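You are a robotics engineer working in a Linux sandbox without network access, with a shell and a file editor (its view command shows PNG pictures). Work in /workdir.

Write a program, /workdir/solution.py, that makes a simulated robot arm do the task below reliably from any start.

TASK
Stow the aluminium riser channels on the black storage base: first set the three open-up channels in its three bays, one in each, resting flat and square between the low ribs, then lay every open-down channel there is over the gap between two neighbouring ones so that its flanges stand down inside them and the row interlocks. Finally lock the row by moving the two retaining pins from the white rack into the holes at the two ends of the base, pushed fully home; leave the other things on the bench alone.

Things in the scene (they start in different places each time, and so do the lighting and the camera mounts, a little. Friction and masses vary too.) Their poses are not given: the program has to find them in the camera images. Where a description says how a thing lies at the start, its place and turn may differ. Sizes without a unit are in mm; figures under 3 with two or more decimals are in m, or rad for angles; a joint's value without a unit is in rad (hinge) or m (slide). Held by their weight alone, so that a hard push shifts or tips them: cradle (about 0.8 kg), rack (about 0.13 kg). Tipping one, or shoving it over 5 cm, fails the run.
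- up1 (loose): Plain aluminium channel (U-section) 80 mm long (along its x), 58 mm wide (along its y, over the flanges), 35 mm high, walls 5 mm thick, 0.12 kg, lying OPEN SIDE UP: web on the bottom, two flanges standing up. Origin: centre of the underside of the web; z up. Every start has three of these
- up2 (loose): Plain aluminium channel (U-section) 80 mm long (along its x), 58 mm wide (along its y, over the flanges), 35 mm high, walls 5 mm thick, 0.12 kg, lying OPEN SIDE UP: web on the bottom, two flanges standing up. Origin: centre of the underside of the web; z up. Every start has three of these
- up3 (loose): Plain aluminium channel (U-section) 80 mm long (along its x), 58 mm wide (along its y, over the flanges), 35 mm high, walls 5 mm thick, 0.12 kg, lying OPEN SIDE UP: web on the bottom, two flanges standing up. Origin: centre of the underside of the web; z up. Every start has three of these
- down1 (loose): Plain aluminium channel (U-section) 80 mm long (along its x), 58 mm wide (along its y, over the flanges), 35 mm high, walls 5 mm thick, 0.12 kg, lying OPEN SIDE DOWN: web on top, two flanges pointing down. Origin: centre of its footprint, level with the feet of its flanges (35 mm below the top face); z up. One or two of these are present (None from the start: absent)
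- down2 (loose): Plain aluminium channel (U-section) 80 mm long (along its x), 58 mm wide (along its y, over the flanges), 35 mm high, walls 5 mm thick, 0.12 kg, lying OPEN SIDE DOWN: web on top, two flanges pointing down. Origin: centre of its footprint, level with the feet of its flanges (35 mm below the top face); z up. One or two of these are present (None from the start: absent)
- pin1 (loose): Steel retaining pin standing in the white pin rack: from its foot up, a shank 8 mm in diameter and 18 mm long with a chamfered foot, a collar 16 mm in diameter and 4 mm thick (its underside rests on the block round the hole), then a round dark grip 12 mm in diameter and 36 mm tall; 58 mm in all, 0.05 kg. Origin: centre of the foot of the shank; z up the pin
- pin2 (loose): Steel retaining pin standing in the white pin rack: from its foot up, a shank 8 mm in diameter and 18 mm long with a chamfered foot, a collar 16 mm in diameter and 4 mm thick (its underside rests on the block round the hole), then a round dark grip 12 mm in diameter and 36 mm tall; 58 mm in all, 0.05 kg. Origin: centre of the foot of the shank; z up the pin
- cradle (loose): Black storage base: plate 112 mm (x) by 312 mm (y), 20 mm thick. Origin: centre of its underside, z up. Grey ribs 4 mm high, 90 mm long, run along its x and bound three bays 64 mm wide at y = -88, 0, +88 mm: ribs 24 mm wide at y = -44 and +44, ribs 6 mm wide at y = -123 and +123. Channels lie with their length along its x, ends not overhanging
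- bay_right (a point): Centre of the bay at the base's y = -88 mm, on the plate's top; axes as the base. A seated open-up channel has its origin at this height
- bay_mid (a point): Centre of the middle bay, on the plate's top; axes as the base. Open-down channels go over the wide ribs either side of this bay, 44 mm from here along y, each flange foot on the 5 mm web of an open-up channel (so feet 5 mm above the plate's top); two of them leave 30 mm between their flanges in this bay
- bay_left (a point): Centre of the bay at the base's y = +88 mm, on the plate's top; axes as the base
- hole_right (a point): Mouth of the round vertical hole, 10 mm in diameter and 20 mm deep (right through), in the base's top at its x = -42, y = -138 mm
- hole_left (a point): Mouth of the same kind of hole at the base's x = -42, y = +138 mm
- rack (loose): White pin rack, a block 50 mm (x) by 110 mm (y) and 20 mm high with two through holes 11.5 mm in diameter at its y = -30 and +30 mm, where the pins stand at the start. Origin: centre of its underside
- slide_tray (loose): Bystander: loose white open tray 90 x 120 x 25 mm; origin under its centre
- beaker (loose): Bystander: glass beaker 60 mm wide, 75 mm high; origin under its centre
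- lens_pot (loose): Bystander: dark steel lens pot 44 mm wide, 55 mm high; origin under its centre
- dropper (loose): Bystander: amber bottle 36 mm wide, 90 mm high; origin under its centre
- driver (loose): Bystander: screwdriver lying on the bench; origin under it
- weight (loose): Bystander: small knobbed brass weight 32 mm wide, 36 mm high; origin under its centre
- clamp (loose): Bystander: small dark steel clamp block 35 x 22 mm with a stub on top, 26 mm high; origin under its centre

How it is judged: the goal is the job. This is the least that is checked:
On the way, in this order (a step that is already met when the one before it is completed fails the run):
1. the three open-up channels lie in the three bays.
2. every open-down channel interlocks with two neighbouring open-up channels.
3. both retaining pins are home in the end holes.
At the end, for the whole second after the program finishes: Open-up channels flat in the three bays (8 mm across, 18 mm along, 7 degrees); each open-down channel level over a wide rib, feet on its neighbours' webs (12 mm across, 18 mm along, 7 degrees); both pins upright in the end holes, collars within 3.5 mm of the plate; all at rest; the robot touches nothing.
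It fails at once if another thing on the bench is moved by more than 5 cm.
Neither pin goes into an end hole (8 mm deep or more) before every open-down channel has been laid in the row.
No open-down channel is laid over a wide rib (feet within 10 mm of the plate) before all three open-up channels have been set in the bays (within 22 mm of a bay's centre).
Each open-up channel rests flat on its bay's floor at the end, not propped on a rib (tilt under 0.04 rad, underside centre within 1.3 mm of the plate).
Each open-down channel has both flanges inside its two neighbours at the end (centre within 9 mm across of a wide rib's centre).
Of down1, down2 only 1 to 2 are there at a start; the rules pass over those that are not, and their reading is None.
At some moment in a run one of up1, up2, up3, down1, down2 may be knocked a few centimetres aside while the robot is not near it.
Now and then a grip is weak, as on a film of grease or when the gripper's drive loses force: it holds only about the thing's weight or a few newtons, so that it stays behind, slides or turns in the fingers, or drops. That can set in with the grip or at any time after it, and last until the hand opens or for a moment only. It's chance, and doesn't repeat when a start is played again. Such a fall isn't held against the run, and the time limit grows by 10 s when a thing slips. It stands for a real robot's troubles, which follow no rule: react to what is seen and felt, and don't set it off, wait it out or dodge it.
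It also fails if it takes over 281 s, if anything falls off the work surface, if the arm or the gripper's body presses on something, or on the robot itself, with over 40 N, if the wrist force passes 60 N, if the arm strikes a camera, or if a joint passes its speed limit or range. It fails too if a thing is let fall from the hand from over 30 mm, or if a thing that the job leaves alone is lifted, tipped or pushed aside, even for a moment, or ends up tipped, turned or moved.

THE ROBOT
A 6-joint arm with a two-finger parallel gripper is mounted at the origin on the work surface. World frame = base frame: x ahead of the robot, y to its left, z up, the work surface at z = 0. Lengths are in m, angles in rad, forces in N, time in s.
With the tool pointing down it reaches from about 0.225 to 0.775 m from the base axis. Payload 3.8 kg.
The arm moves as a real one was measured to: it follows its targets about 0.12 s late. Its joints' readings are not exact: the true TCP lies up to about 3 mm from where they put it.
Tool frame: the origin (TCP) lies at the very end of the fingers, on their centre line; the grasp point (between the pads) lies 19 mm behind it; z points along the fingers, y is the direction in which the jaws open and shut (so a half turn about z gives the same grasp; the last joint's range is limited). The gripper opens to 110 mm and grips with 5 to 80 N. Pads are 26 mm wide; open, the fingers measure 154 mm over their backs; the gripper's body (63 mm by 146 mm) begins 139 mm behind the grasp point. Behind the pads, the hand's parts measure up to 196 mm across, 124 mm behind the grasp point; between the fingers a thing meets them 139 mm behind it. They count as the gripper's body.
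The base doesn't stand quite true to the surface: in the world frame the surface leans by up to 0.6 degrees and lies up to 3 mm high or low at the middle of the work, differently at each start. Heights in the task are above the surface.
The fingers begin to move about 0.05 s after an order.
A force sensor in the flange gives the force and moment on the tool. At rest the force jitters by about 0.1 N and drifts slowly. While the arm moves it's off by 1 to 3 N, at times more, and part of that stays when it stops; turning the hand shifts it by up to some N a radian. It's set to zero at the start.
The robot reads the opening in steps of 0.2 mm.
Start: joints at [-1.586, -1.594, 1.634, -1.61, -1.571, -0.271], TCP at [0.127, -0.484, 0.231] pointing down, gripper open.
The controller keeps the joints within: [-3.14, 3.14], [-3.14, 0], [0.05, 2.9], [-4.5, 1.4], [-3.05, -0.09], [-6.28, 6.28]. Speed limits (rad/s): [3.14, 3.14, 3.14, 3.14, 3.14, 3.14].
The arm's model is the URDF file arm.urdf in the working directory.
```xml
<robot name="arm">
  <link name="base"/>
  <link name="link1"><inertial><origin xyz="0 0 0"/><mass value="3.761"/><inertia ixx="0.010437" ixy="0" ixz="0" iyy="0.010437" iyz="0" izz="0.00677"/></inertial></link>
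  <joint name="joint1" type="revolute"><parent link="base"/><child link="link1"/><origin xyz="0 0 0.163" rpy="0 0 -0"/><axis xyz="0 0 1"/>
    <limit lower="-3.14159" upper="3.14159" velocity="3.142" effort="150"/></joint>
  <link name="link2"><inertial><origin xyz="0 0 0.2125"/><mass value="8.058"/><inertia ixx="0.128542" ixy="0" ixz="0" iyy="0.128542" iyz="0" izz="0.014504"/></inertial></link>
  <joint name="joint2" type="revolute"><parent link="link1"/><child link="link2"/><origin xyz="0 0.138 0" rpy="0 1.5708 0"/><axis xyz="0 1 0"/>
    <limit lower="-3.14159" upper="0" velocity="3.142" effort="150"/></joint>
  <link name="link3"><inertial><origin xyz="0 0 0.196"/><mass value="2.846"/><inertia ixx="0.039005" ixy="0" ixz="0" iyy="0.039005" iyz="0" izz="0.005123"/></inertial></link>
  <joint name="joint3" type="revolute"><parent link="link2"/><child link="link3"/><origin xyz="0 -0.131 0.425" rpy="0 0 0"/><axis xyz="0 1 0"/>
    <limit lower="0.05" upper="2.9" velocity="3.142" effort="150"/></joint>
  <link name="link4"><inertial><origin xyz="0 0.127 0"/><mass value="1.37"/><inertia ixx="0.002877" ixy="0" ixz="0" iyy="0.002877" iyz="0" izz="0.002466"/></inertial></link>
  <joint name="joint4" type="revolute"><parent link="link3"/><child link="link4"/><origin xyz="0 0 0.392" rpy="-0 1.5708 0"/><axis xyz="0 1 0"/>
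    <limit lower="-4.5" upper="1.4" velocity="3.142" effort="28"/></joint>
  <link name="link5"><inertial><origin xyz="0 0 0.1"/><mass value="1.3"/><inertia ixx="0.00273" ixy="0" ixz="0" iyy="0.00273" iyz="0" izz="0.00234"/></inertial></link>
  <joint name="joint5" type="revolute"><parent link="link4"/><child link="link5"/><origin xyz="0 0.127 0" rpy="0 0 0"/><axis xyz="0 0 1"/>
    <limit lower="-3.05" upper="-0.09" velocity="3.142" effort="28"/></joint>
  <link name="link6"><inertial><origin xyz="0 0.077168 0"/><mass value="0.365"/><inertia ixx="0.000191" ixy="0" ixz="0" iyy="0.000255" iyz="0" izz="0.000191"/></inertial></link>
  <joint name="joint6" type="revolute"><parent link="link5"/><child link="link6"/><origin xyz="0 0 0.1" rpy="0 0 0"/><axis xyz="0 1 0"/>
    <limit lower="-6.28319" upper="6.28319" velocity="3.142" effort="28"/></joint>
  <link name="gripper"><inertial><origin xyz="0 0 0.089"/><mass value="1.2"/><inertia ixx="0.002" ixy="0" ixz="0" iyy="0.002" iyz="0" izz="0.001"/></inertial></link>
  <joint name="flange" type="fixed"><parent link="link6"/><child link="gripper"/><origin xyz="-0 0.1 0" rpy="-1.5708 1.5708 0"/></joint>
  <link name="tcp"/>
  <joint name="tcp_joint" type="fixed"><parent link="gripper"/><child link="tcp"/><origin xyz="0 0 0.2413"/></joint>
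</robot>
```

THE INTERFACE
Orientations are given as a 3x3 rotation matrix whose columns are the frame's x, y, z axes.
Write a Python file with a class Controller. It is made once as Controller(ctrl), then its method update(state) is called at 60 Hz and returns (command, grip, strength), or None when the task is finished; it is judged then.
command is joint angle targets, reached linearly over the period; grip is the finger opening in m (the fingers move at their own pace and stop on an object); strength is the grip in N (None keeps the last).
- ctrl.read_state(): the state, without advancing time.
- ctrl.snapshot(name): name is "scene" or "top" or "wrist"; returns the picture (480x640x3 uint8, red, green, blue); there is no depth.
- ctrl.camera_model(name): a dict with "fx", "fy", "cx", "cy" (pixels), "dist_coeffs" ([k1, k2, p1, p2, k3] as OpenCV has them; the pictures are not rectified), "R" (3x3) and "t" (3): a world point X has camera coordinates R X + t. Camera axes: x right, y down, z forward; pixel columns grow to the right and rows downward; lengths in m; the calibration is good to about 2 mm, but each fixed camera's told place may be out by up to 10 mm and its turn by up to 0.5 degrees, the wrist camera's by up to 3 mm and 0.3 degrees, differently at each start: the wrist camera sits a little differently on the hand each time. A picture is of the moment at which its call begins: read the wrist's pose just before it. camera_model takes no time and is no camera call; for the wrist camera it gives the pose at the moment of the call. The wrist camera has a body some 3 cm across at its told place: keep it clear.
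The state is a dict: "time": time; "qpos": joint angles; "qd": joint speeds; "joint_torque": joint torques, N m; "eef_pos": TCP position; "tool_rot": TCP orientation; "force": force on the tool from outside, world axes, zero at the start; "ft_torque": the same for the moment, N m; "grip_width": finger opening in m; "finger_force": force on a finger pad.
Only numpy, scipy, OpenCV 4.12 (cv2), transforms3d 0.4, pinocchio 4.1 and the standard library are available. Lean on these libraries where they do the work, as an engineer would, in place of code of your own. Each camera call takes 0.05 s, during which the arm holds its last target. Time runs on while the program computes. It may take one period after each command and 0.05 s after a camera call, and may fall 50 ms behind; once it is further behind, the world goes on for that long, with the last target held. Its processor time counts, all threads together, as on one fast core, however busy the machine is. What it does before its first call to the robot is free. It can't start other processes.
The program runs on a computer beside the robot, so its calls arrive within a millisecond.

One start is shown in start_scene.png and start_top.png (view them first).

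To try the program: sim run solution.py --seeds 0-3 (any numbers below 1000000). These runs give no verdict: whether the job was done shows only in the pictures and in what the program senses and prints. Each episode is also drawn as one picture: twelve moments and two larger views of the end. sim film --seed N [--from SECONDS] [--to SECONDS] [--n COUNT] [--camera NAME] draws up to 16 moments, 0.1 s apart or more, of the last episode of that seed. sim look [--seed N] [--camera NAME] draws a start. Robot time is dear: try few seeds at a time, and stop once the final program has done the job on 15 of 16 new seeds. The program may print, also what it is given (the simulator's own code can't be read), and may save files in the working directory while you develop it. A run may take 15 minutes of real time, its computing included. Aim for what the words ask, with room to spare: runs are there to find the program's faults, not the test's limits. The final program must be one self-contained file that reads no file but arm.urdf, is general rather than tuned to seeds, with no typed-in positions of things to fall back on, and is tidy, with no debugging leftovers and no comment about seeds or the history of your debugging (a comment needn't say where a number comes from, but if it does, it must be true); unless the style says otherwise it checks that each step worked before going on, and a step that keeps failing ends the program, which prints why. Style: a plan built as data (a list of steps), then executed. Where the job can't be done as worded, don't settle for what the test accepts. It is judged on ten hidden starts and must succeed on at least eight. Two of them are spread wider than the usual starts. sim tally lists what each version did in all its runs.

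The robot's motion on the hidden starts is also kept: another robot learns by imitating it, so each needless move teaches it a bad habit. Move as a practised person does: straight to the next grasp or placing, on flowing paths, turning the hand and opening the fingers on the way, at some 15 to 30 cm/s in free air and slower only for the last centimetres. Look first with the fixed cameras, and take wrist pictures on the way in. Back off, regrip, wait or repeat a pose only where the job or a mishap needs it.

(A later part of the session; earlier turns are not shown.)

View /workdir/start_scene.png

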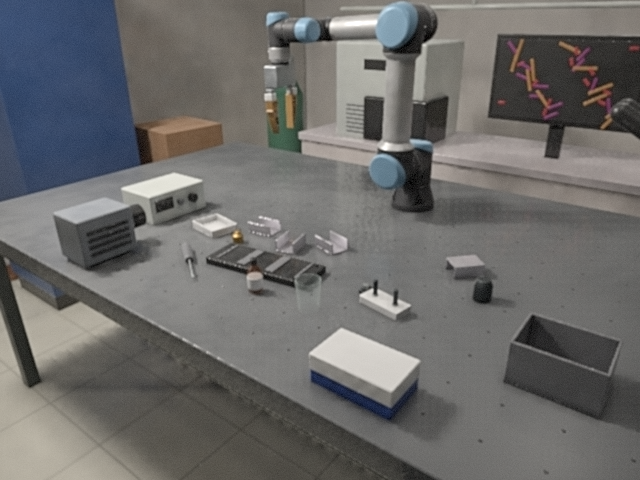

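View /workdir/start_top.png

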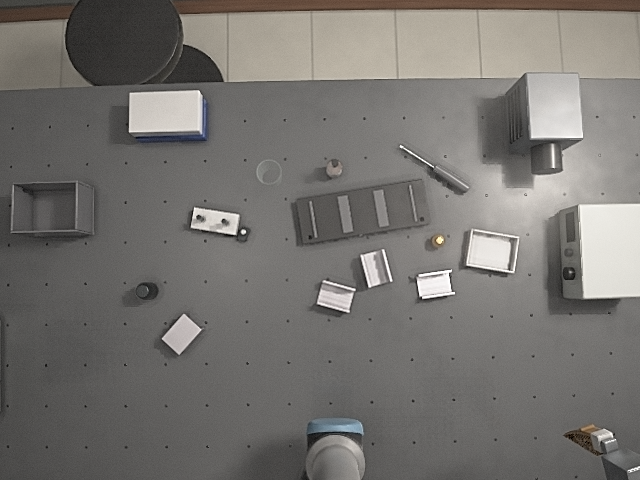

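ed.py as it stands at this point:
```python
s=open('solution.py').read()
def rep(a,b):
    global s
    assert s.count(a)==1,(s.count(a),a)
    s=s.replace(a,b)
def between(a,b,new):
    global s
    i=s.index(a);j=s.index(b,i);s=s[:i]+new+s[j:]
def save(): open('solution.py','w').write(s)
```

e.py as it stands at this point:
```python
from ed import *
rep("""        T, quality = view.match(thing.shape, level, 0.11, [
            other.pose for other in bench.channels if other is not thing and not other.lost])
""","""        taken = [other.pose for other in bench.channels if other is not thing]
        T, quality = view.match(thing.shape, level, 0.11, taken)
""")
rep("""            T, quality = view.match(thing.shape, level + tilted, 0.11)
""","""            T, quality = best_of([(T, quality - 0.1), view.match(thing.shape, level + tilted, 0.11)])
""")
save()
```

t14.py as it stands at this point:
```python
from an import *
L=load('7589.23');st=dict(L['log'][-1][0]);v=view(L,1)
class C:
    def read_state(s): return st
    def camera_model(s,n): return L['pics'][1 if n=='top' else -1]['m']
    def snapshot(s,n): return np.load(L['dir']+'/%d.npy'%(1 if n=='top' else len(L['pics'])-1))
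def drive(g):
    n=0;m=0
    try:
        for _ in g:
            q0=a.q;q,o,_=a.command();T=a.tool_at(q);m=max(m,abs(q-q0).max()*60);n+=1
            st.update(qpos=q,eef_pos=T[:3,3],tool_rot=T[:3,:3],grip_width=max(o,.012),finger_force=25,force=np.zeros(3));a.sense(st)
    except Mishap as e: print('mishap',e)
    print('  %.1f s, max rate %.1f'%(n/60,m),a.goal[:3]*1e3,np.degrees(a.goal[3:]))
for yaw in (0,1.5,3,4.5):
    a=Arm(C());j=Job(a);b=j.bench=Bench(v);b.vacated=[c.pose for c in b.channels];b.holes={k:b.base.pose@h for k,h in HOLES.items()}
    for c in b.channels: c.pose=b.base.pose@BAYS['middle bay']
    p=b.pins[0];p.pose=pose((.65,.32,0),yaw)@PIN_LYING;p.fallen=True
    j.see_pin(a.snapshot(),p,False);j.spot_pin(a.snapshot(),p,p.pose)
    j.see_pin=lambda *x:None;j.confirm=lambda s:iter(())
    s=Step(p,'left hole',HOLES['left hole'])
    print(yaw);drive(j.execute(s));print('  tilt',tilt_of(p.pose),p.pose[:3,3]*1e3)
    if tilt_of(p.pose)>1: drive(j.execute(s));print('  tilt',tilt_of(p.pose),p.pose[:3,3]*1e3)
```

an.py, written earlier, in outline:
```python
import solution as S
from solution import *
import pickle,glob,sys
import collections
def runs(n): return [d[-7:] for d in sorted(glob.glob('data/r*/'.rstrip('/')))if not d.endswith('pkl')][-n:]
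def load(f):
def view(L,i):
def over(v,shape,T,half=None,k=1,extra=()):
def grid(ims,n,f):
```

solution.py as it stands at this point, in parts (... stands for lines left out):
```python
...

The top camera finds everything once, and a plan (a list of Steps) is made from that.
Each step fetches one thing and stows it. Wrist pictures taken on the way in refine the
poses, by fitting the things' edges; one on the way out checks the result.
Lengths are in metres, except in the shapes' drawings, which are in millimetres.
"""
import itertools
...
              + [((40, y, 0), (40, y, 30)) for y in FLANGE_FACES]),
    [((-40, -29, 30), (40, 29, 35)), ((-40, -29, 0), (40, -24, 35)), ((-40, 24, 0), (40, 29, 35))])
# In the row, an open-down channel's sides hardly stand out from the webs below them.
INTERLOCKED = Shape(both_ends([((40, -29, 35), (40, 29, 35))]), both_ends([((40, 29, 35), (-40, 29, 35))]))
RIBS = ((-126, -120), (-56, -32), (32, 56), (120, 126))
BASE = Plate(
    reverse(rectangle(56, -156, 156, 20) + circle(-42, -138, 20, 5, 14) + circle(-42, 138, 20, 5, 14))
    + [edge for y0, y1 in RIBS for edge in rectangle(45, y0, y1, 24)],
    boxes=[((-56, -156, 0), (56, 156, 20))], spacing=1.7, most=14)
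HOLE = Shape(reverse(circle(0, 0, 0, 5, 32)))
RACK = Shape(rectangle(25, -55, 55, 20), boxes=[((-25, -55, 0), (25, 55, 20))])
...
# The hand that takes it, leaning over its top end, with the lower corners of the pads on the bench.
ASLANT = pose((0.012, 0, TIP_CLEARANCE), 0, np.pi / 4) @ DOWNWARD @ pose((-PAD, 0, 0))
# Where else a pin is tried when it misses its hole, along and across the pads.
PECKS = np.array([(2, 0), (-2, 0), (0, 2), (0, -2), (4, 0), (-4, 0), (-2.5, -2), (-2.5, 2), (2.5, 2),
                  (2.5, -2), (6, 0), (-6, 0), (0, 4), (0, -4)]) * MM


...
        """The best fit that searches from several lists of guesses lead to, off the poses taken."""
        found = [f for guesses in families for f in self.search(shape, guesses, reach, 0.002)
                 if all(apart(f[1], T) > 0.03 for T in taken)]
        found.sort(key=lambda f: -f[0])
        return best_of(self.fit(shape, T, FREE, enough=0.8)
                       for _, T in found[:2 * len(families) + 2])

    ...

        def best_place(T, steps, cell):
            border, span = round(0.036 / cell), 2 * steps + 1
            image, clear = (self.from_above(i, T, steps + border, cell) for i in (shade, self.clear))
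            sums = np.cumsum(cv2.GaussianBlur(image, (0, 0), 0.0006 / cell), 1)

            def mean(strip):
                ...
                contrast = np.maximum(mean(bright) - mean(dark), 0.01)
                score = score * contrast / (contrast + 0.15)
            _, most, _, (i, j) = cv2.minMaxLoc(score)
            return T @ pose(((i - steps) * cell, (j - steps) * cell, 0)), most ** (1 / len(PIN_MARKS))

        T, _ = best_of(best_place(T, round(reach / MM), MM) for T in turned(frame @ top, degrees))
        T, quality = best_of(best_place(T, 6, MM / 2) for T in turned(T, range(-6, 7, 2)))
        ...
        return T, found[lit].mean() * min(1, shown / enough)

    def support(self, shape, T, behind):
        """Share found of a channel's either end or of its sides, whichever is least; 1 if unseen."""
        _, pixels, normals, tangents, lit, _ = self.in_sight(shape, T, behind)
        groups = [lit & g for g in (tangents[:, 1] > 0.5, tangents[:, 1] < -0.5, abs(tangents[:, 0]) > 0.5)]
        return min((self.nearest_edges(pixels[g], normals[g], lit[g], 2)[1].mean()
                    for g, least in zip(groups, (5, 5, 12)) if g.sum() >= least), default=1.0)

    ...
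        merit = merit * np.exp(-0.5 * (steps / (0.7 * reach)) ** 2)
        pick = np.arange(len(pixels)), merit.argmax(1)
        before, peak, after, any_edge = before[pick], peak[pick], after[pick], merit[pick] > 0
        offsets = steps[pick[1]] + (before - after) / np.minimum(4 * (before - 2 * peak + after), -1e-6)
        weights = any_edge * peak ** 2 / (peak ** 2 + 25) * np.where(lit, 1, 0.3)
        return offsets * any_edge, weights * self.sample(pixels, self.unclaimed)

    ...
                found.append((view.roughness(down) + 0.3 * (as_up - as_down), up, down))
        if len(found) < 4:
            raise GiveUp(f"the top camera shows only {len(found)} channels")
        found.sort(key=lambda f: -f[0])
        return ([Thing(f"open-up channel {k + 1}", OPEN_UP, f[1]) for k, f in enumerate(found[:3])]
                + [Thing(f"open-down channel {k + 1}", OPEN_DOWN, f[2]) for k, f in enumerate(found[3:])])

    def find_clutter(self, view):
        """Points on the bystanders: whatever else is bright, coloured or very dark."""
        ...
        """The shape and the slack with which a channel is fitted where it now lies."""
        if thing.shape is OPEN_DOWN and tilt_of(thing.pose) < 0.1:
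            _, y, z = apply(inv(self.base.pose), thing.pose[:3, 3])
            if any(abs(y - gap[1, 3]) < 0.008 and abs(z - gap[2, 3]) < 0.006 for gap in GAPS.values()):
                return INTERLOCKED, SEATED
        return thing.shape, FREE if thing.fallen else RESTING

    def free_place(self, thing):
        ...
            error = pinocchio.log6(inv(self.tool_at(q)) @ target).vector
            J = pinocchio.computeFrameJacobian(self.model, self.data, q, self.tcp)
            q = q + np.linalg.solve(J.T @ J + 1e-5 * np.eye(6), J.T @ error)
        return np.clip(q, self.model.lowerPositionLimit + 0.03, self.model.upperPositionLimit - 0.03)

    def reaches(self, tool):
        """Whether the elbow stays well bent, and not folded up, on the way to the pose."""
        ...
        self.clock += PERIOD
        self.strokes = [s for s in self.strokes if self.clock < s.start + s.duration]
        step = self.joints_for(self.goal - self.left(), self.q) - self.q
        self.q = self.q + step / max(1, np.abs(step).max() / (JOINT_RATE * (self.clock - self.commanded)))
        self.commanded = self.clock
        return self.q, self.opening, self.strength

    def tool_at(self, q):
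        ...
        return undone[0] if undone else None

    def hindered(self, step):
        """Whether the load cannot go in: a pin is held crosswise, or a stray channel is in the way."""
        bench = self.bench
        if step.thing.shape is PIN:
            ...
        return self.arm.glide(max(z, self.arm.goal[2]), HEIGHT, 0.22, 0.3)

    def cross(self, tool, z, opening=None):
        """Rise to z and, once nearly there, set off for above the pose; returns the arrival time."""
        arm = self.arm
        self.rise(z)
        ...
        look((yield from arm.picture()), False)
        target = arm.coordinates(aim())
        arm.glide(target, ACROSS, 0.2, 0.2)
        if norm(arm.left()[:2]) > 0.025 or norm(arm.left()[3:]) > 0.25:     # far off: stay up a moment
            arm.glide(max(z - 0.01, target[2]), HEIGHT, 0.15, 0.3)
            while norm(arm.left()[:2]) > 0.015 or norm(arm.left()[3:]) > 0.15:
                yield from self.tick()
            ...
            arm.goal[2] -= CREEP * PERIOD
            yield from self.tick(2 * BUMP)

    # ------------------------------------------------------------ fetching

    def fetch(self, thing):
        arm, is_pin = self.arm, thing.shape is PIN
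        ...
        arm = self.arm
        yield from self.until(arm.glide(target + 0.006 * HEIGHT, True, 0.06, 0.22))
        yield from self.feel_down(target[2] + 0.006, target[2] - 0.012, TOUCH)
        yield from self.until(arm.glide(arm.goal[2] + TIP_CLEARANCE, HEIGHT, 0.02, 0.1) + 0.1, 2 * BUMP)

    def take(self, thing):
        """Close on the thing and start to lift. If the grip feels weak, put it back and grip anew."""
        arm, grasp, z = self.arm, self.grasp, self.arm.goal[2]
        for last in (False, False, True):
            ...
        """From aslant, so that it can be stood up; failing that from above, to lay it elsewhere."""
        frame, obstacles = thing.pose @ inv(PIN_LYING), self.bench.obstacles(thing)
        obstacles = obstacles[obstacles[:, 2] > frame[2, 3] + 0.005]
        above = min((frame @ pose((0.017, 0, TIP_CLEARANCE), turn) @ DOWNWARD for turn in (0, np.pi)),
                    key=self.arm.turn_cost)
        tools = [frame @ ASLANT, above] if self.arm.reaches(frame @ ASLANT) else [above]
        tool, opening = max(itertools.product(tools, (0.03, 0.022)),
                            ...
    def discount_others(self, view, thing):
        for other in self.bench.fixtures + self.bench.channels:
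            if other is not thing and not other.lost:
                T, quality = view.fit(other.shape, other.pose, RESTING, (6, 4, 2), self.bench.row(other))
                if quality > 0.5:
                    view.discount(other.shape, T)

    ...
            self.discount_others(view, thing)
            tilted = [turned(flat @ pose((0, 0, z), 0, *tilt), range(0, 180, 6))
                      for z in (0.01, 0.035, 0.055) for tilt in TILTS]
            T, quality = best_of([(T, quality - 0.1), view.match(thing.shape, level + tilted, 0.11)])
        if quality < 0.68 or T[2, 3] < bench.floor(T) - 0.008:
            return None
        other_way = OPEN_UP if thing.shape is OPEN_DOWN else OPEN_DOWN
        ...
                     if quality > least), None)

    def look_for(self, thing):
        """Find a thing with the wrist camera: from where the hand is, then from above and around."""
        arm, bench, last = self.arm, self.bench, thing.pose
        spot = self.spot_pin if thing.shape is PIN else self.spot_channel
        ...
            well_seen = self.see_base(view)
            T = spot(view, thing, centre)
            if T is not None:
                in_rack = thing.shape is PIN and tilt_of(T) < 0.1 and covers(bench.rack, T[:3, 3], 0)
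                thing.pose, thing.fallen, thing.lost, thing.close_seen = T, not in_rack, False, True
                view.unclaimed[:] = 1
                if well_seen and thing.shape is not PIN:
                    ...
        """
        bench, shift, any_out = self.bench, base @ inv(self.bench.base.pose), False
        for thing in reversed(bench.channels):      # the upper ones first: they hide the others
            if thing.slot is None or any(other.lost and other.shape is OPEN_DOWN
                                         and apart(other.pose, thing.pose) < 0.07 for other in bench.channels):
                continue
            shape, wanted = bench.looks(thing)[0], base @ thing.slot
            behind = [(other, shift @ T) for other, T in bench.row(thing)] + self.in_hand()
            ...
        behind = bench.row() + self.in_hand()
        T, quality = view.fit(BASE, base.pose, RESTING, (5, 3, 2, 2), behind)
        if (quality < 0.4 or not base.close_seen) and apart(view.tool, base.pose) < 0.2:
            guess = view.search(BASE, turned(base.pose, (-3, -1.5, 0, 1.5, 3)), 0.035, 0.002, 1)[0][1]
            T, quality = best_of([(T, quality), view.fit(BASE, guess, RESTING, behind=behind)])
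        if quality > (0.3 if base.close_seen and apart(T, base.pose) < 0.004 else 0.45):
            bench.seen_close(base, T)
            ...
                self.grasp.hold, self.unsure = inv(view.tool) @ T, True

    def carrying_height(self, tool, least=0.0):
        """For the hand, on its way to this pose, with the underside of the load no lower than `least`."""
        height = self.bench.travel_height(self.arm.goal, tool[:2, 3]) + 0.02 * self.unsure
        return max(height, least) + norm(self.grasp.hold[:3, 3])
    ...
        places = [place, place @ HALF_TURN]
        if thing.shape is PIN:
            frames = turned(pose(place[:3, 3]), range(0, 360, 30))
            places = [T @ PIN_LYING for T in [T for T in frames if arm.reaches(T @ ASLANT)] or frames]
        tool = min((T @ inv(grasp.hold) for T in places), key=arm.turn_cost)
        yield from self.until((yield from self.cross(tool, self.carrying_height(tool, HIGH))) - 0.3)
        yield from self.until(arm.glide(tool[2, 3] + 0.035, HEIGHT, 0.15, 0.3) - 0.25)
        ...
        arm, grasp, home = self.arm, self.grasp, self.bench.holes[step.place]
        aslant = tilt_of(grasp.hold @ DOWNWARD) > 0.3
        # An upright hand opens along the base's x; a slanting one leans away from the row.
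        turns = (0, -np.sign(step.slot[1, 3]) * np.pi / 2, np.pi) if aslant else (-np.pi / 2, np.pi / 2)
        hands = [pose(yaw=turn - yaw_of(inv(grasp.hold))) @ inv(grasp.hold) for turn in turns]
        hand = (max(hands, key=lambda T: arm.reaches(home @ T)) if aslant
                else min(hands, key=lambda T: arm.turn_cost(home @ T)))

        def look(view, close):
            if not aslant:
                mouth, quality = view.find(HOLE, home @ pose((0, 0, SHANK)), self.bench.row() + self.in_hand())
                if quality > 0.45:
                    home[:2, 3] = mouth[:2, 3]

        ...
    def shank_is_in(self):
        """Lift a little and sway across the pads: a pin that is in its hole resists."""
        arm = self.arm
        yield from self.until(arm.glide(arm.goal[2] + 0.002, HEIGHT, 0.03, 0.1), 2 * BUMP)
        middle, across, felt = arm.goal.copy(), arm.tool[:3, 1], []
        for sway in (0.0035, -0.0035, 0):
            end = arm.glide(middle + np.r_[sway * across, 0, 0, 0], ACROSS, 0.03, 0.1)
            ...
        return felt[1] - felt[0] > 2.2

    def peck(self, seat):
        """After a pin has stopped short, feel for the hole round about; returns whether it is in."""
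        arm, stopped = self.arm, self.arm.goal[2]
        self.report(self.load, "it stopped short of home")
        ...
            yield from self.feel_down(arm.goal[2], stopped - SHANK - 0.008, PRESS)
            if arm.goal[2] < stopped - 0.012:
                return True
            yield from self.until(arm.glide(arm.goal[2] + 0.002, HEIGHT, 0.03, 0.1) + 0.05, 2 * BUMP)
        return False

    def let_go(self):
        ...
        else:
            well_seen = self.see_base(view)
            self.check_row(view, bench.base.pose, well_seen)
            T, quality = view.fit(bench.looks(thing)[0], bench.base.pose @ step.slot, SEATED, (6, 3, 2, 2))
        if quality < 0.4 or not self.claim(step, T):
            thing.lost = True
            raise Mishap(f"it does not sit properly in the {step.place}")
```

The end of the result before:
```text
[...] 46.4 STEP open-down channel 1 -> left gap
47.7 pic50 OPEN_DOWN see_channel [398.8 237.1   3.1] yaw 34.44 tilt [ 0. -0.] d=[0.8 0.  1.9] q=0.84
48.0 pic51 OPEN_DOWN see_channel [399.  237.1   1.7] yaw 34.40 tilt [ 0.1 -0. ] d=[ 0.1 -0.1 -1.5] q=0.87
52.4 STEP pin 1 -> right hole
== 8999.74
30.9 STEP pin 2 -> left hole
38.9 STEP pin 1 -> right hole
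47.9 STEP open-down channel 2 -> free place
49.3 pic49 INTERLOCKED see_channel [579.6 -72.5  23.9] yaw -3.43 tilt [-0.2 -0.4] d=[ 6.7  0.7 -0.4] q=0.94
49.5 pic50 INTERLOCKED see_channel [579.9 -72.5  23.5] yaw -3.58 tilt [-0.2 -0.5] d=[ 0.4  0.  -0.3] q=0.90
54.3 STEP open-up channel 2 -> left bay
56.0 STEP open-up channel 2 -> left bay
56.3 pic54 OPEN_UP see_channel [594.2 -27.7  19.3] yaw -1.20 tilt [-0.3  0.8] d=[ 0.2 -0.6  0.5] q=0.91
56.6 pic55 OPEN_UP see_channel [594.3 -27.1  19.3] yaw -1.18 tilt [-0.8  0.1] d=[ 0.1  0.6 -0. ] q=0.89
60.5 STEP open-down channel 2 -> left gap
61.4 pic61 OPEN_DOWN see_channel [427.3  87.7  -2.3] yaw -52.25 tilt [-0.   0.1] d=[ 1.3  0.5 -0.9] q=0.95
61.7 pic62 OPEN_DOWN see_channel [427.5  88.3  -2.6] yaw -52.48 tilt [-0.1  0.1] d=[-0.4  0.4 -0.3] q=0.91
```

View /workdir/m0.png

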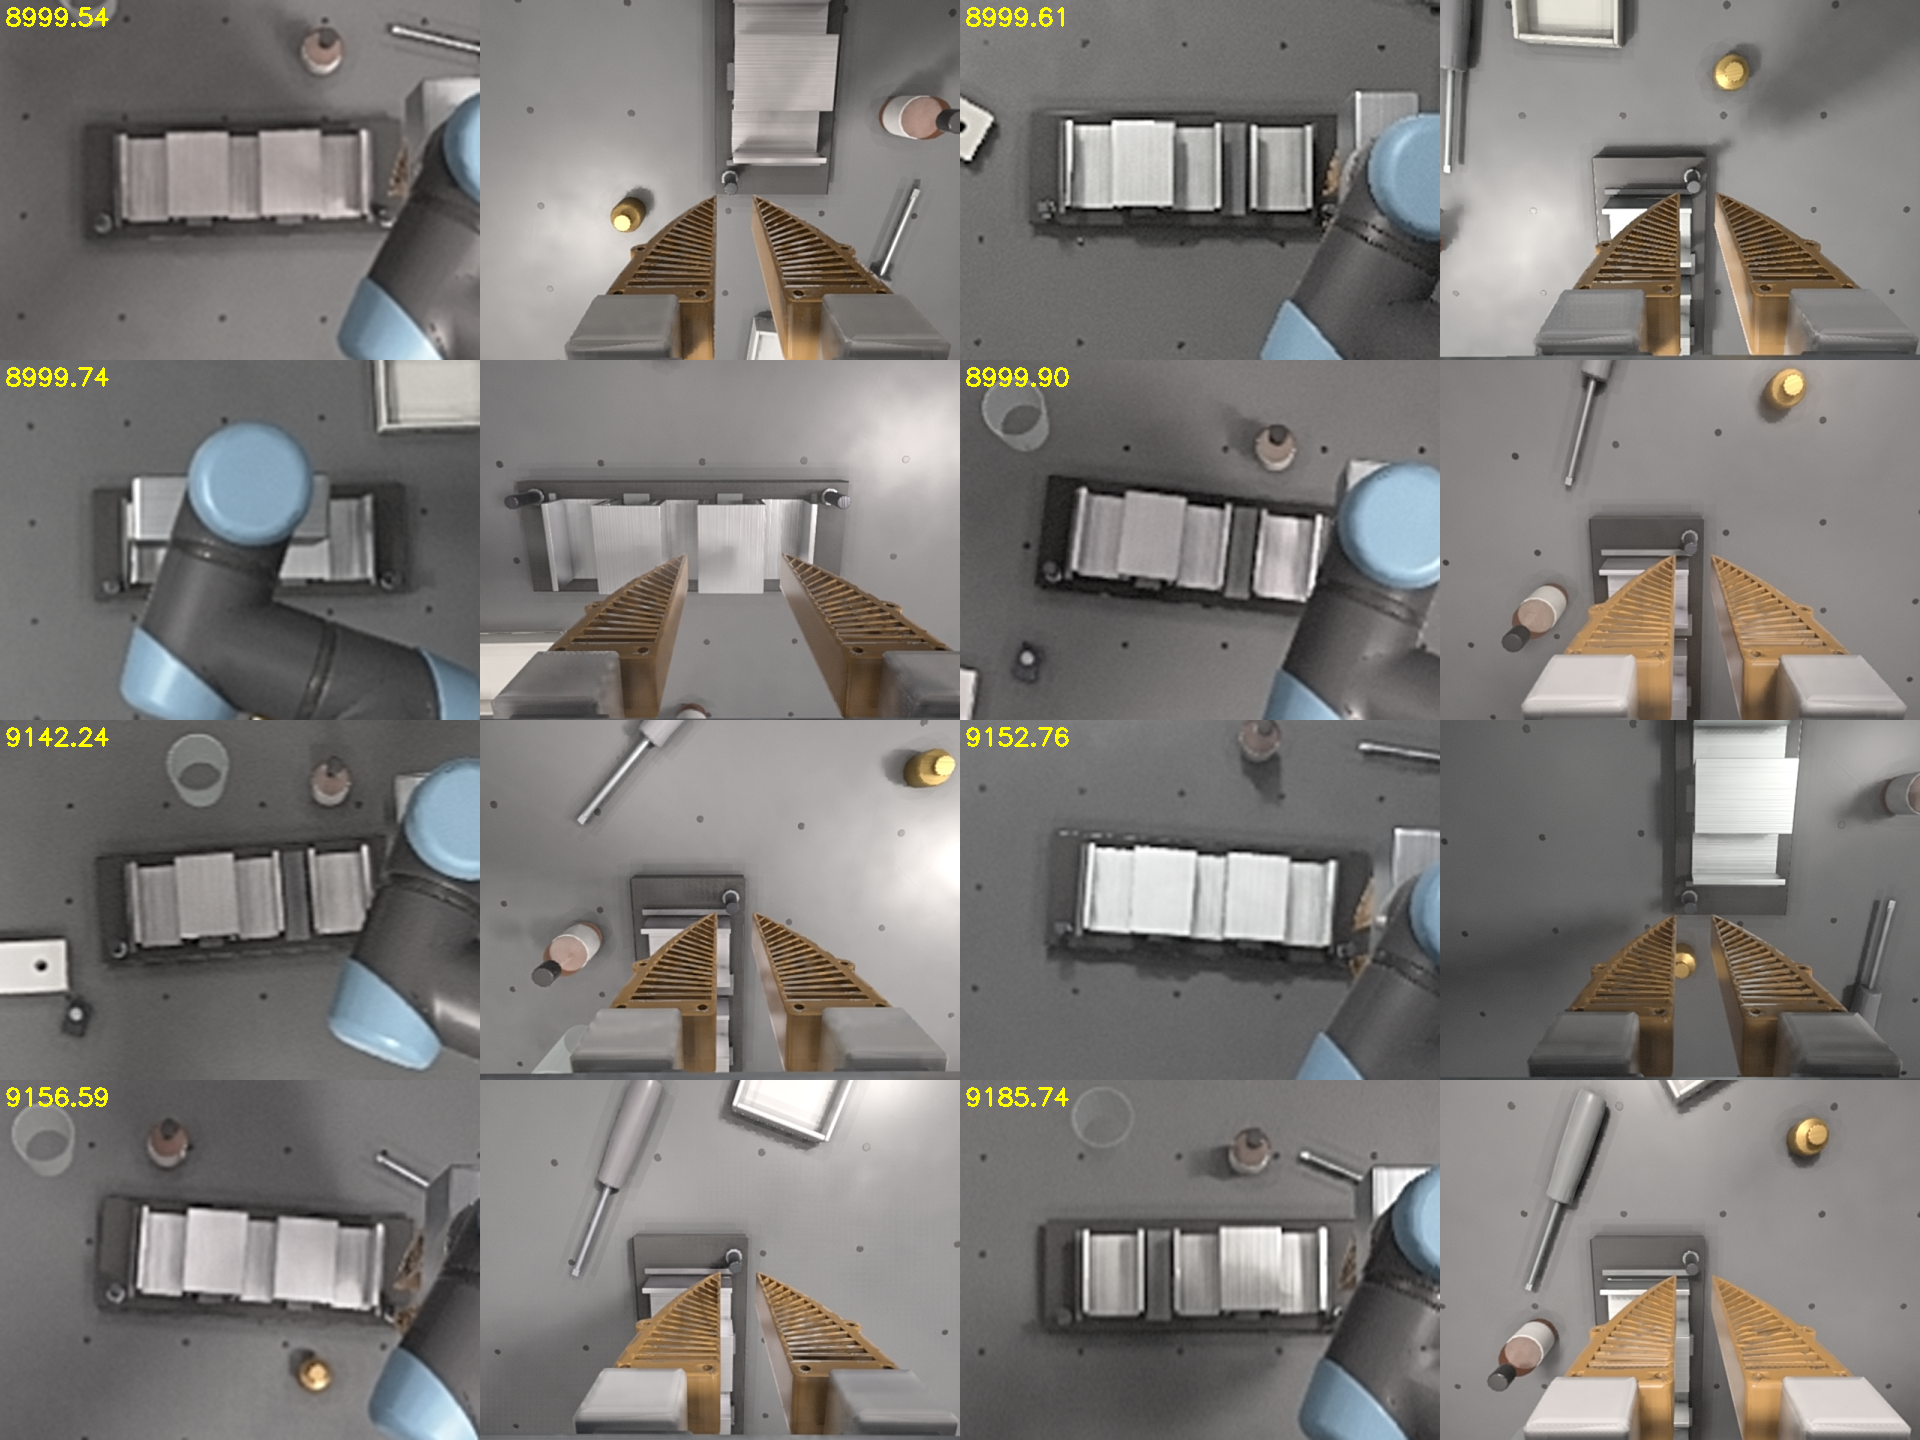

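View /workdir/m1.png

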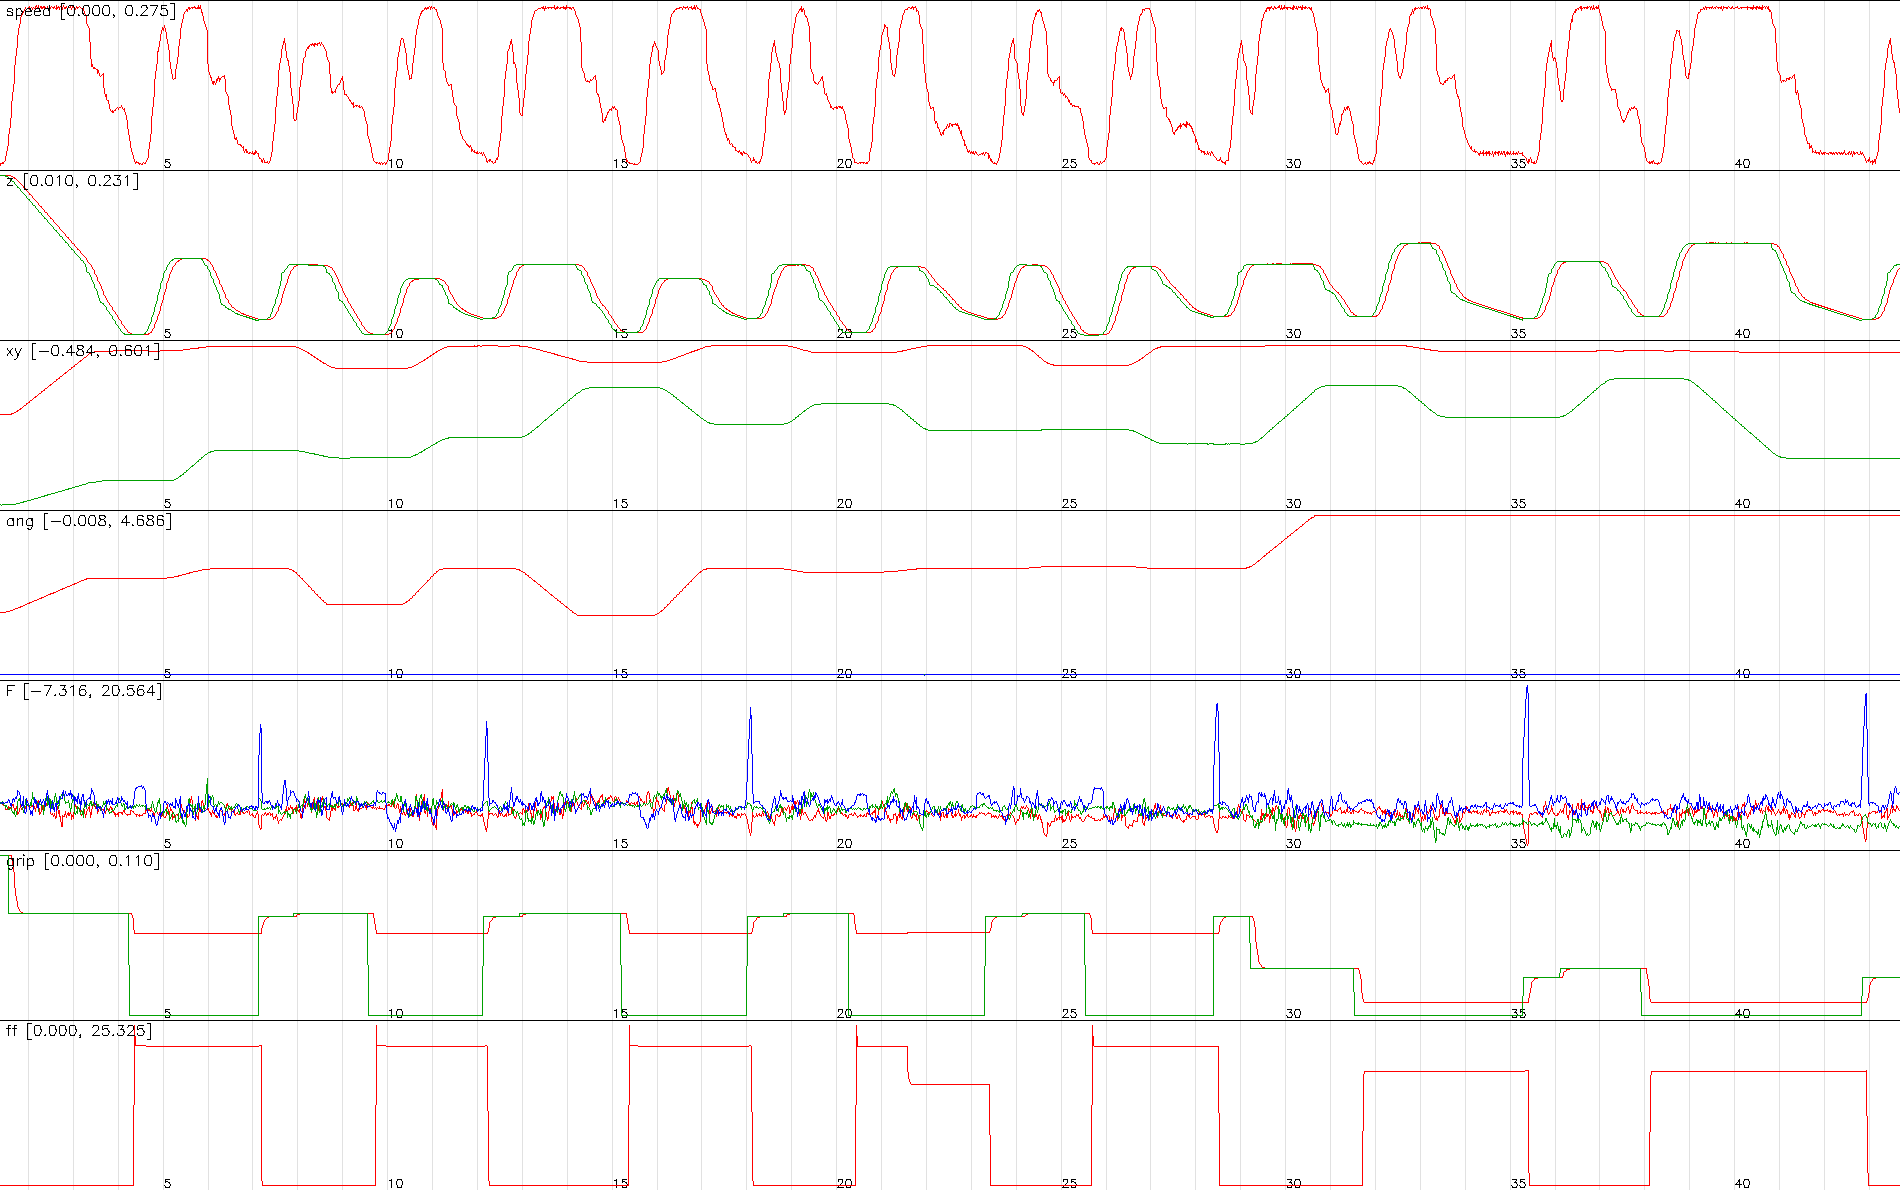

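```bash
cd /workdir && cp solution.py sol_v12.py && cat > e.py <<'E'
from ed import *
rep('''INTERLOCKED = Shape(both_ends([((40, -29, 35), (40, 29, 35))]), both_ends([((40, 29, 35), (-40, 29, 35))]))''',
'''INTERLOCKED = Shape(both_ends([((40, -29, 35), (40, 29, 35))]),
                    both_ends([((40, 29, 35), (-40, 29, 35))]))''')
rep('''    reverse(rectangle(56, -156, 156, 20) + circle(-42, -138, 20, 5, 14) + circle(-42, 138, 20, 5, 14))
''','''    reverse(rectangle(56, -156, 156, 20)
            + circle(-42, -138, 20, 5, 14) + circle(-42, 138, 20, 5, 14))
''')
rep('''(-2.5, -2), (-2.5, 2), (2.5, 2),
                  (2.5, -2), (6, 0)''','''(-2.5, -2), (-2.5, 2),
                  (2.5, 2), (2.5, -2), (6, 0)''')
rep('''            image, clear = (self.from_above(i, T, steps + border, cell) for i in (shade, self.clear))
''','''            image, clear = (self.from_above(layer, T, steps + border, cell)
                            for layer in (shade, self.clear))
''')
rep('''            return T @ pose(((i - steps) * cell, (j - steps) * cell, 0)), most ** (1 / len(PIN_MARKS))
''','''            shift = pose(((i - steps) * cell, (j - steps) * cell, 0))
            return T @ shift, most ** (1 / len(PIN_MARKS))
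''')
rep('''"""Share found of a channel's either end or of its sides, whichever is least; 1 if unseen."""''','''"""The least share found of either end of a channel or of its sides; 1 if unseen."""''')
rep('''        groups = [lit & g for g in (tangents[:, 1] > 0.5, tangents[:, 1] < -0.5, abs(tangents[:, 0]) > 0.5)]
''','''        along, across, _ = tangents.T
        groups = [lit & g for g in (across > 0.5, across < -0.5, abs(along) > 0.5)]
''')
rep('''        offsets = steps[pick[1]] + (before - after) / np.minimum(4 * (before - 2 * peak + after), -1e-6)
''','''        bend = np.minimum(before - 2 * peak + after, -1e-6)
        offsets = steps[pick[1]] + (before - after) / (4 * bend)
''')
rep('''        return ([Thing(f"open-up channel {k + 1}", OPEN_UP, f[1]) for k, f in enumerate(found[:3])]
                + [Thing(f"open-down channel {k + 1}", OPEN_DOWN, f[2]) for k, f in enumerate(found[3:])])
''','''        return [Thing(f"open-up channel {k + 1}", OPEN_UP, up) if k < 3
                else Thing(f"open-down channel {k - 2}", OPEN_DOWN, down)
                for k, (_, up, down) in enumerate(found)]
''')
rep('''        found.sort(key=lambda f: -f[0])
        return [Thing''','''        found.sort(key=lambda f: -f[0])     # the three that look most open-up come first
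        return [Thing''')
rep('''            if any(abs(y - gap[1, 3]) < 0.008 and abs(z - gap[2, 3]) < 0.006 for gap in GAPS.values()):
''','''            if any(abs(y - gap[1, 3]) < 0.008 and abs(z - gap[2, 3]) < 0.006
                   for gap in GAPS.values()):
''')
rep('''        return np.clip(q, self.model.lowerPositionLimit + 0.03, self.model.upperPositionLimit - 0.03)
''','''        low, high = self.model.lowerPositionLimit, self.model.upperPositionLimit
        return np.clip(q, low + 0.03, high - 0.03)
''')
rep('''        self.q = self.q + step / max(1, np.abs(step).max() / (JOINT_RATE * (self.clock - self.commanded)))
        self.commanded = self.clock
''','''        allowed = JOINT_RATE * (self.clock - self.commanded)
        self.q, self.commanded = self.q + step / max(1, np.abs(step).max() / allowed), self.clock
''')
rep('''"""Whether the load cannot go in: a pin is held crosswise, or a stray channel is in the way."""''','''"""Whether the load cannot go in: a pin held crosswise, or a stray channel in the way."""''')
rep('''"""Rise to z and, once nearly there, set off for above the pose; returns the arrival time."""''','''"""Rise to z and, once nearly there, set off for above the pose; returns the arrival."""''')
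rep('''        if norm(arm.left()[:2]) > 0.025 or norm(arm.left()[3:]) > 0.25:     # far off: stay up a moment
''','''        if norm(arm.left()[:2]) > 0.025 or norm(arm.left()[3:]) > 0.25:     # far off: stay up
''')
rep('''        yield from self.until(arm.glide(arm.goal[2] + TIP_CLEARANCE, HEIGHT, 0.02, 0.1) + 0.1, 2 * BUMP)
''','''        yield from self.ease_up(TIP_CLEARANCE)
''')
rep('''        yield from self.until(arm.glide(arm.goal[2] + 0.002, HEIGHT, 0.03, 0.1), 2 * BUMP)
''','''        yield from self.ease_up(0.002)
''')
rep('''            yield from self.until(arm.glide(arm.goal[2] + 0.002, HEIGHT, 0.03, 0.1) + 0.05, 2 * BUMP)
''','''            yield from self.ease_up(0.002)
''')
rep('''    # ------------------------------------------------------------ fetching
''','''    def ease_up(self, height):
        """Lift just clear of a contact."""
        end = self.arm.glide(self.arm.goal[2] + height, HEIGHT, 0.03, 0.1)
        yield from self.until(end + 0.1, 2 * BUMP)

    # ------------------------------------------------------------ fetching
''')
rep('''"""Close on the thing and start to lift. If the grip feels weak, put it back and grip anew."""''','''"""Close on the thing and start to lift. If the grip feels weak, put it back and regrip."""''')
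rep('''        above = min((frame @ pose((0.017, 0, TIP_CLEARANCE), turn) @ DOWNWARD for turn in (0, np.pi)),
                    key=self.arm.turn_cost)''','''        above = min((frame @ pose((0.017, 0, TIP_CLEARANCE), turn) @ DOWNWARD
                     for turn in (0, np.pi)), key=self.arm.turn_cost)''')
rep('''                T, quality = view.fit(other.shape, other.pose, RESTING, (6, 4, 2), self.bench.row(other))
''','''                behind = self.bench.row(other)
                T, quality = view.fit(other.shape, other.pose, RESTING, (6, 4, 2), behind)
''')
rep('''            T, quality = best_of([(T, quality - 0.1), view.match(thing.shape, level + tilted, 0.11)])
''','''            any_way = view.match(thing.shape, level + tilted, 0.11)
            T, quality = best_of([(T, quality - 0.1), any_way])
''')
rep('''"""Find a thing with the wrist camera: from where the hand is, then from above and around."""''','''"""Find a thing with the wrist camera: from where the hand is, then from round about."""''')
rep('''                in_rack = thing.shape is PIN and tilt_of(T) < 0.1 and covers(bench.rack, T[:3, 3], 0)
''','''                in_rack = (thing.shape is PIN and tilt_of(T) < 0.1
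                           and covers(bench.rack, T[:3, 3], 0))
''')
rep('''            if thing.slot is None or any(other.lost and other.shape is OPEN_DOWN
                                         and apart(other.pose, thing.pose) < 0.07 for other in bench.channels):
''','''            strays = [other for other in bench.channels if other.lost and other.shape is OPEN_DOWN]
            if thing.slot is None or any(apart(other.pose, thing.pose) < 0.07 for other in strays):
''')
rep('''            guess = view.search(BASE, turned(base.pose, (-3, -1.5, 0, 1.5, 3)), 0.035, 0.002, 1)[0][1]
''','''            guesses = turned(base.pose, (-3, -1.5, 0, 1.5, 3))
            guess = view.search(BASE, guesses, 0.035, 0.002, 1)[0][1]
''')
rep('''"""For the hand, on its way to this pose, with the underside of the load no lower than `least`."""''','''"""For the hand on its way to this pose, with the load no lower than `least`."""''')
rep('''            places = [T @ PIN_LYING for T in [T for T in frames if arm.reaches(T @ ASLANT)] or frames]
''','''            in_reach = [T for T in frames if arm.reaches(T @ ASLANT)]
            places = [T @ PIN_LYING for T in in_reach or frames]
''')
rep('''        turns = (0, -np.sign(step.slot[1, 3]) * np.pi / 2, np.pi) if aslant else (-np.pi / 2, np.pi / 2)
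''','''        endways = -np.sign(step.slot[1, 3]) * np.pi / 2
        turns = (0, endways, np.pi) if aslant else (endways, -endways)
''')
rep('''                mouth, quality = view.find(HOLE, home @ pose((0, 0, SHANK)), self.bench.row() + self.in_hand())
''','''                behind = self.bench.row() + self.in_hand()
                mouth, quality = view.find(HOLE, home @ pose((0, 0, SHANK)), behind)
''')
rep('''"""After a pin has stopped short, feel for the hole round about; returns whether it is in."""''','''"""After a pin has stopped short, feel round about for the hole; returns if it is in."""''')
rep('''            T, quality = view.fit(bench.looks(thing)[0], bench.base.pose @ step.slot, SEATED, (6, 3, 2, 2))
''','''            wanted = bench.base.pose @ step.slot
            T, quality = view.fit(bench.looks(thing)[0], wanted, SEATED, (6, 3, 2, 2))
''')
rep('''poses, by fitting the things' edges; one on the way out checks the result.
''','''poses, by fitting the things' edges; one on the way out checks the result. The top
camera keeps watch on the row, and a step whose thing has left its place is done again.
''')
save()
E
python e.py; awk 'length>100{print NR": "length": "$0}' solution.py; python t14.py | head -3; cat > t20.py <<'E'
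from an import *
import sol_v12
# exercise both stages of spot_channel, and the survey
L=load('8599.15');st=L['log'][0][0]
class C:
    def read_state(s): return st
j=Job(Arm(C()));b=j.bench=Bench(view(L,1));b.base.pose=[x[4] for x in L['fits'] if x[0]==42 and x[1]=='BASE'][0]
for i in (42,43,44,45,46):
  for th in (b.channels[0],b.channels[3]):
    T=j.spot_channel(view(L,i),th,b.base.pose@BAYS['right bay']);print(i,th.name,None if T is None else T[:3,3]*1e3)
print([c.name for c in b.channels])
E
python t20.py; sed -n 1,40p solution.py; sed -n 188,250p solution.py
```

```text
0
  7.7 s, max rate 2.2 [422.6 359.   -5.5] [ 0.  0. -0.]
  tilt 1.626796326794896 [385.6 359.    2.9]
42 open-up channel 1 [ 630.9 -107.    19.5]
42 open-down channel 1 [636.6  27.9  24.2]
43 open-up channel 1 [ 631.  -106.7   19.5]
43 open-down channel 1 [636.5  29.2  24.3]
44 open-up channel 1 [641.7 -15.7  18.6]
44 open-down channel 1 [639.2  28.1  23.3]
45 open-up channel 1 [ 631.2 -108.4   19.6]
45 open-down channel 1 [636.8  27.1  23.5]
46 open-up channel 1 None
46 open-down channel 1 None
['open-up channel 1', 'open-up channel 2', 'open-up channel 3', 'open-down channel 1', 'open-down channel 2']
"""Stow the riser channels on the storage base and lock the row with the two pins.

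The top camera finds everything once, and a plan (a list of Steps) is made from that.
Each step fetches one thing and stows it. Wrist pictures taken on the way in refine the
poses, by fitting the things' edges; one on the way out checks the result. The top
camera keeps watch on the row, and a step whose thing has left its place is done again.
Lengths are in metres, except in the shapes' drawings, which are in millimetres.
"""
import itertools
from dataclasses import dataclass

import cv2
import numpy as np
import pinocchio
from numpy.linalg import inv, norm
from scipy.spatial.transform import Rotation

cv2.setNumThreads(1)

MM = 1e-3
PERIOD = 1 / 60
TRIES = 10                 # with one thing, before the program gives up

CRUISE = 0.27              # m/s in free air
TURN_RATE = 1.4            # rad/s
JOINT_RATE = 2.2           # rad/s
CREEP = 0.02               # m/s when feeling for a contact
MIN_RADIUS = 0.24          # of the hand's path about the robot's base
HIGH = 0.105               # travel height that clears everything on the bench
LOW = 0.075                # travel height that clears the row, the pins and the lens pot

PICTURE_AGE = 0.003        # s, to the middle of a wrist picture's exposure

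TOUCH = 3.5                # N that count as a contact
PRESS = 8.0                # N that push a pin home
BUMP = 16.0                # N of sudden force that count as a collision


# ---------------------------------------------------------------- poses

    [((-40, -29, 0), (40, 29, 5)), ((-40, -29, 0), (40, -24, 35)), ((-40, 24, 0), (40, 29, 35))])
OPEN_DOWN = Shape(
    rectangle(40, -29, 29, 35),
    both_ends([((40, 29, 0), (-40, 29, 0)), ((40, -24, 30), (40, 24, 30))]
              + [((40, y, 0), (40, y, 30)) for y in FLANGE_FACES]),
    [((-40, -29, 30), (40, 29, 35)), ((-40, -29, 0), (40, -24, 35)), ((-40, 24, 0), (40, 29, 35))])
# In the row, an open-down channel's sides hardly stand out from the webs below them.
INTERLOCKED = Shape(both_ends([((40, -29, 35), (40, 29, 35))]),
                    both_ends([((40, 29, 35), (-40, 29, 35))]))
RIBS = ((-126, -120), (-56, -32), (32, 56), (120, 126))
BASE = Plate(
    reverse(rectangle(56, -156, 156, 20)
            + circle(-42, -138, 20, 5, 14) + circle(-42, 138, 20, 5, 14))
    + [edge for y0, y1 in RIBS for edge in rectangle(45, y0, y1, 24)],
    boxes=[((-56, -156, 0), (56, 156, 20))], spacing=1.7, most=14)
HOLE = Shape(reverse(circle(0, 0, 0, 5, 32)))
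RACK = Shape(rectangle(25, -55, 55, 20), boxes=[((-25, -55, 0), (25, 55, 20))])
TRAY = Shape(rectangle(45, -60, 60, 25), boxes=[((-45, -60, 0), (45, 60, 25))])
PIN = Pin((4, 0, 18, 0), (8, 18, 22, 0), (6, 22, 58, -1))
PIN_IN_BASE = Pin((8, 18, 22, 1), (6, 22, 57.5, 0))
PIN_IN_RACK = Pin((7.5, 18, 22, -1), (5.4, 22, 57, -1))         # against white it looks slimmer

# The open fingers' outline as the wrist camera sees it, in the tool frame.
FINGER_OUTLINE = [((13, 55.2, -115), (13, 55.2, -2)), ((12, 55.2, 0), (-12, 55.2, 0)),
                  ((-13, 57.3, -4), (-13, 70.4, -30)), ((-13, 70.4, -30), (-13, 82.4, -60))]
FINGERS = Shape(FINGER_OUTLINE + reverse([tuple((x, -y, z) for x, y, z in edge)
                                          for edge in FINGER_OUTLINE]), spacing=2, most=60)
FINGER_DEPTHS = np.array([0, 30, 60, 120]) * MM         # behind the tip
FINGER_THICKNESS = np.array([1, 16, 28, 40]) * MM       # at those depths
TIP_CLEARANCE = 0.8 * MM                                # over the bench, for a lying pin
PAD = 13 * MM                                           # half a pad's width

# Where things are stowed, in the base's frame, and where the pins stand in the rack's.
BAYS = {"right bay": pose((0, -0.088, 0.02)), "middle bay": pose((0, 0, 0.02)),
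        "left bay": pose((0, 0.088, 0.02))}
GAPS = {"right gap": pose((0, -0.044, 0.025)), "left gap": pose((0, 0.044, 0.025))}
HOLES = {"right hole": pose((-0.042, -0.138, 0.002)), "left hole": pose((-0.042, 0.138, 0.002))}
RACK_HOLES = (pose((0, -0.03, 0.002)), pose((0, 0.03, 0.002)))
# The pitch and roll with which a fallen channel is searched for.
TILTS = [(0, 0)] + [tilt for a in (-0.6, -0.3, 0.3, 0.6) for tilt in ((a, 0), (0, a))]
SHANK = 0.018
# A pin lying on its collar and its top end, in a frame on the bench under the collar.
PIN_LYING = pose((-0.02, 0, 0.0092), 0, np.pi / 2 + 0.056)
# How it looks in that frame: pairs of a bright and a dark strip, each (from x, to x, y).
PIN_MARKS = [((-18, -14, 0), (-25, -22, 0)), ((-17, -4, 0), (7, 34, 0))] + [
    ((a, b, side * y), (c, d, side * z)) for side in (-1, 1) for a, b, y, c, d, z in (
        (-17, -11, 0, -17, -11, 5), (-10, -4, 0, -10, -4, 5),       # the shank's shine
        (-1, 1, 3, 3, 7, 3), (-1, 1, 5, -6, -3, 5),                 # the collar
        (7, 22, 11, 7, 22, 5), (24, 35, 10, 24, 35, 5))]            # the dark grip
# The hand that takes it, leaning over its top end, with the lower corners of the pads on the bench.
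ASLANT = pose((0.012, 0, TIP_CLEARANCE), 0, np.pi / 4) @ DOWNWARD @ pose((-PAD, 0, 0))
# Where else a pin is tried when it misses its hole, along and across the pads.
PECKS = np.array([(2, 0), (-2, 0), (0, 2), (0, -2), (4, 0), (-4, 0), (-2.5, -2), (-2.5, 2),
                  (2.5, 2), (2.5, -2), (6, 0), (-6, 0), (0, 4), (0, -4)]) * MM


# ---------------------------------------------------------------- vision

# How far a fit is expected to move a pose along, then about, the body's own axes.
LEVEL = (0.02, 0.02, 0, 0, 0, 0.2)
SCALED = (0.02, 0.02, 0.01, 0, 0, 0.2)
RESTING = (0.01, 0.01, 0.004, 0.005, 0.005, 0.1)
FREE = (0.01, 0.01, 0.01, 0.2, 0.2, 0.2)
```

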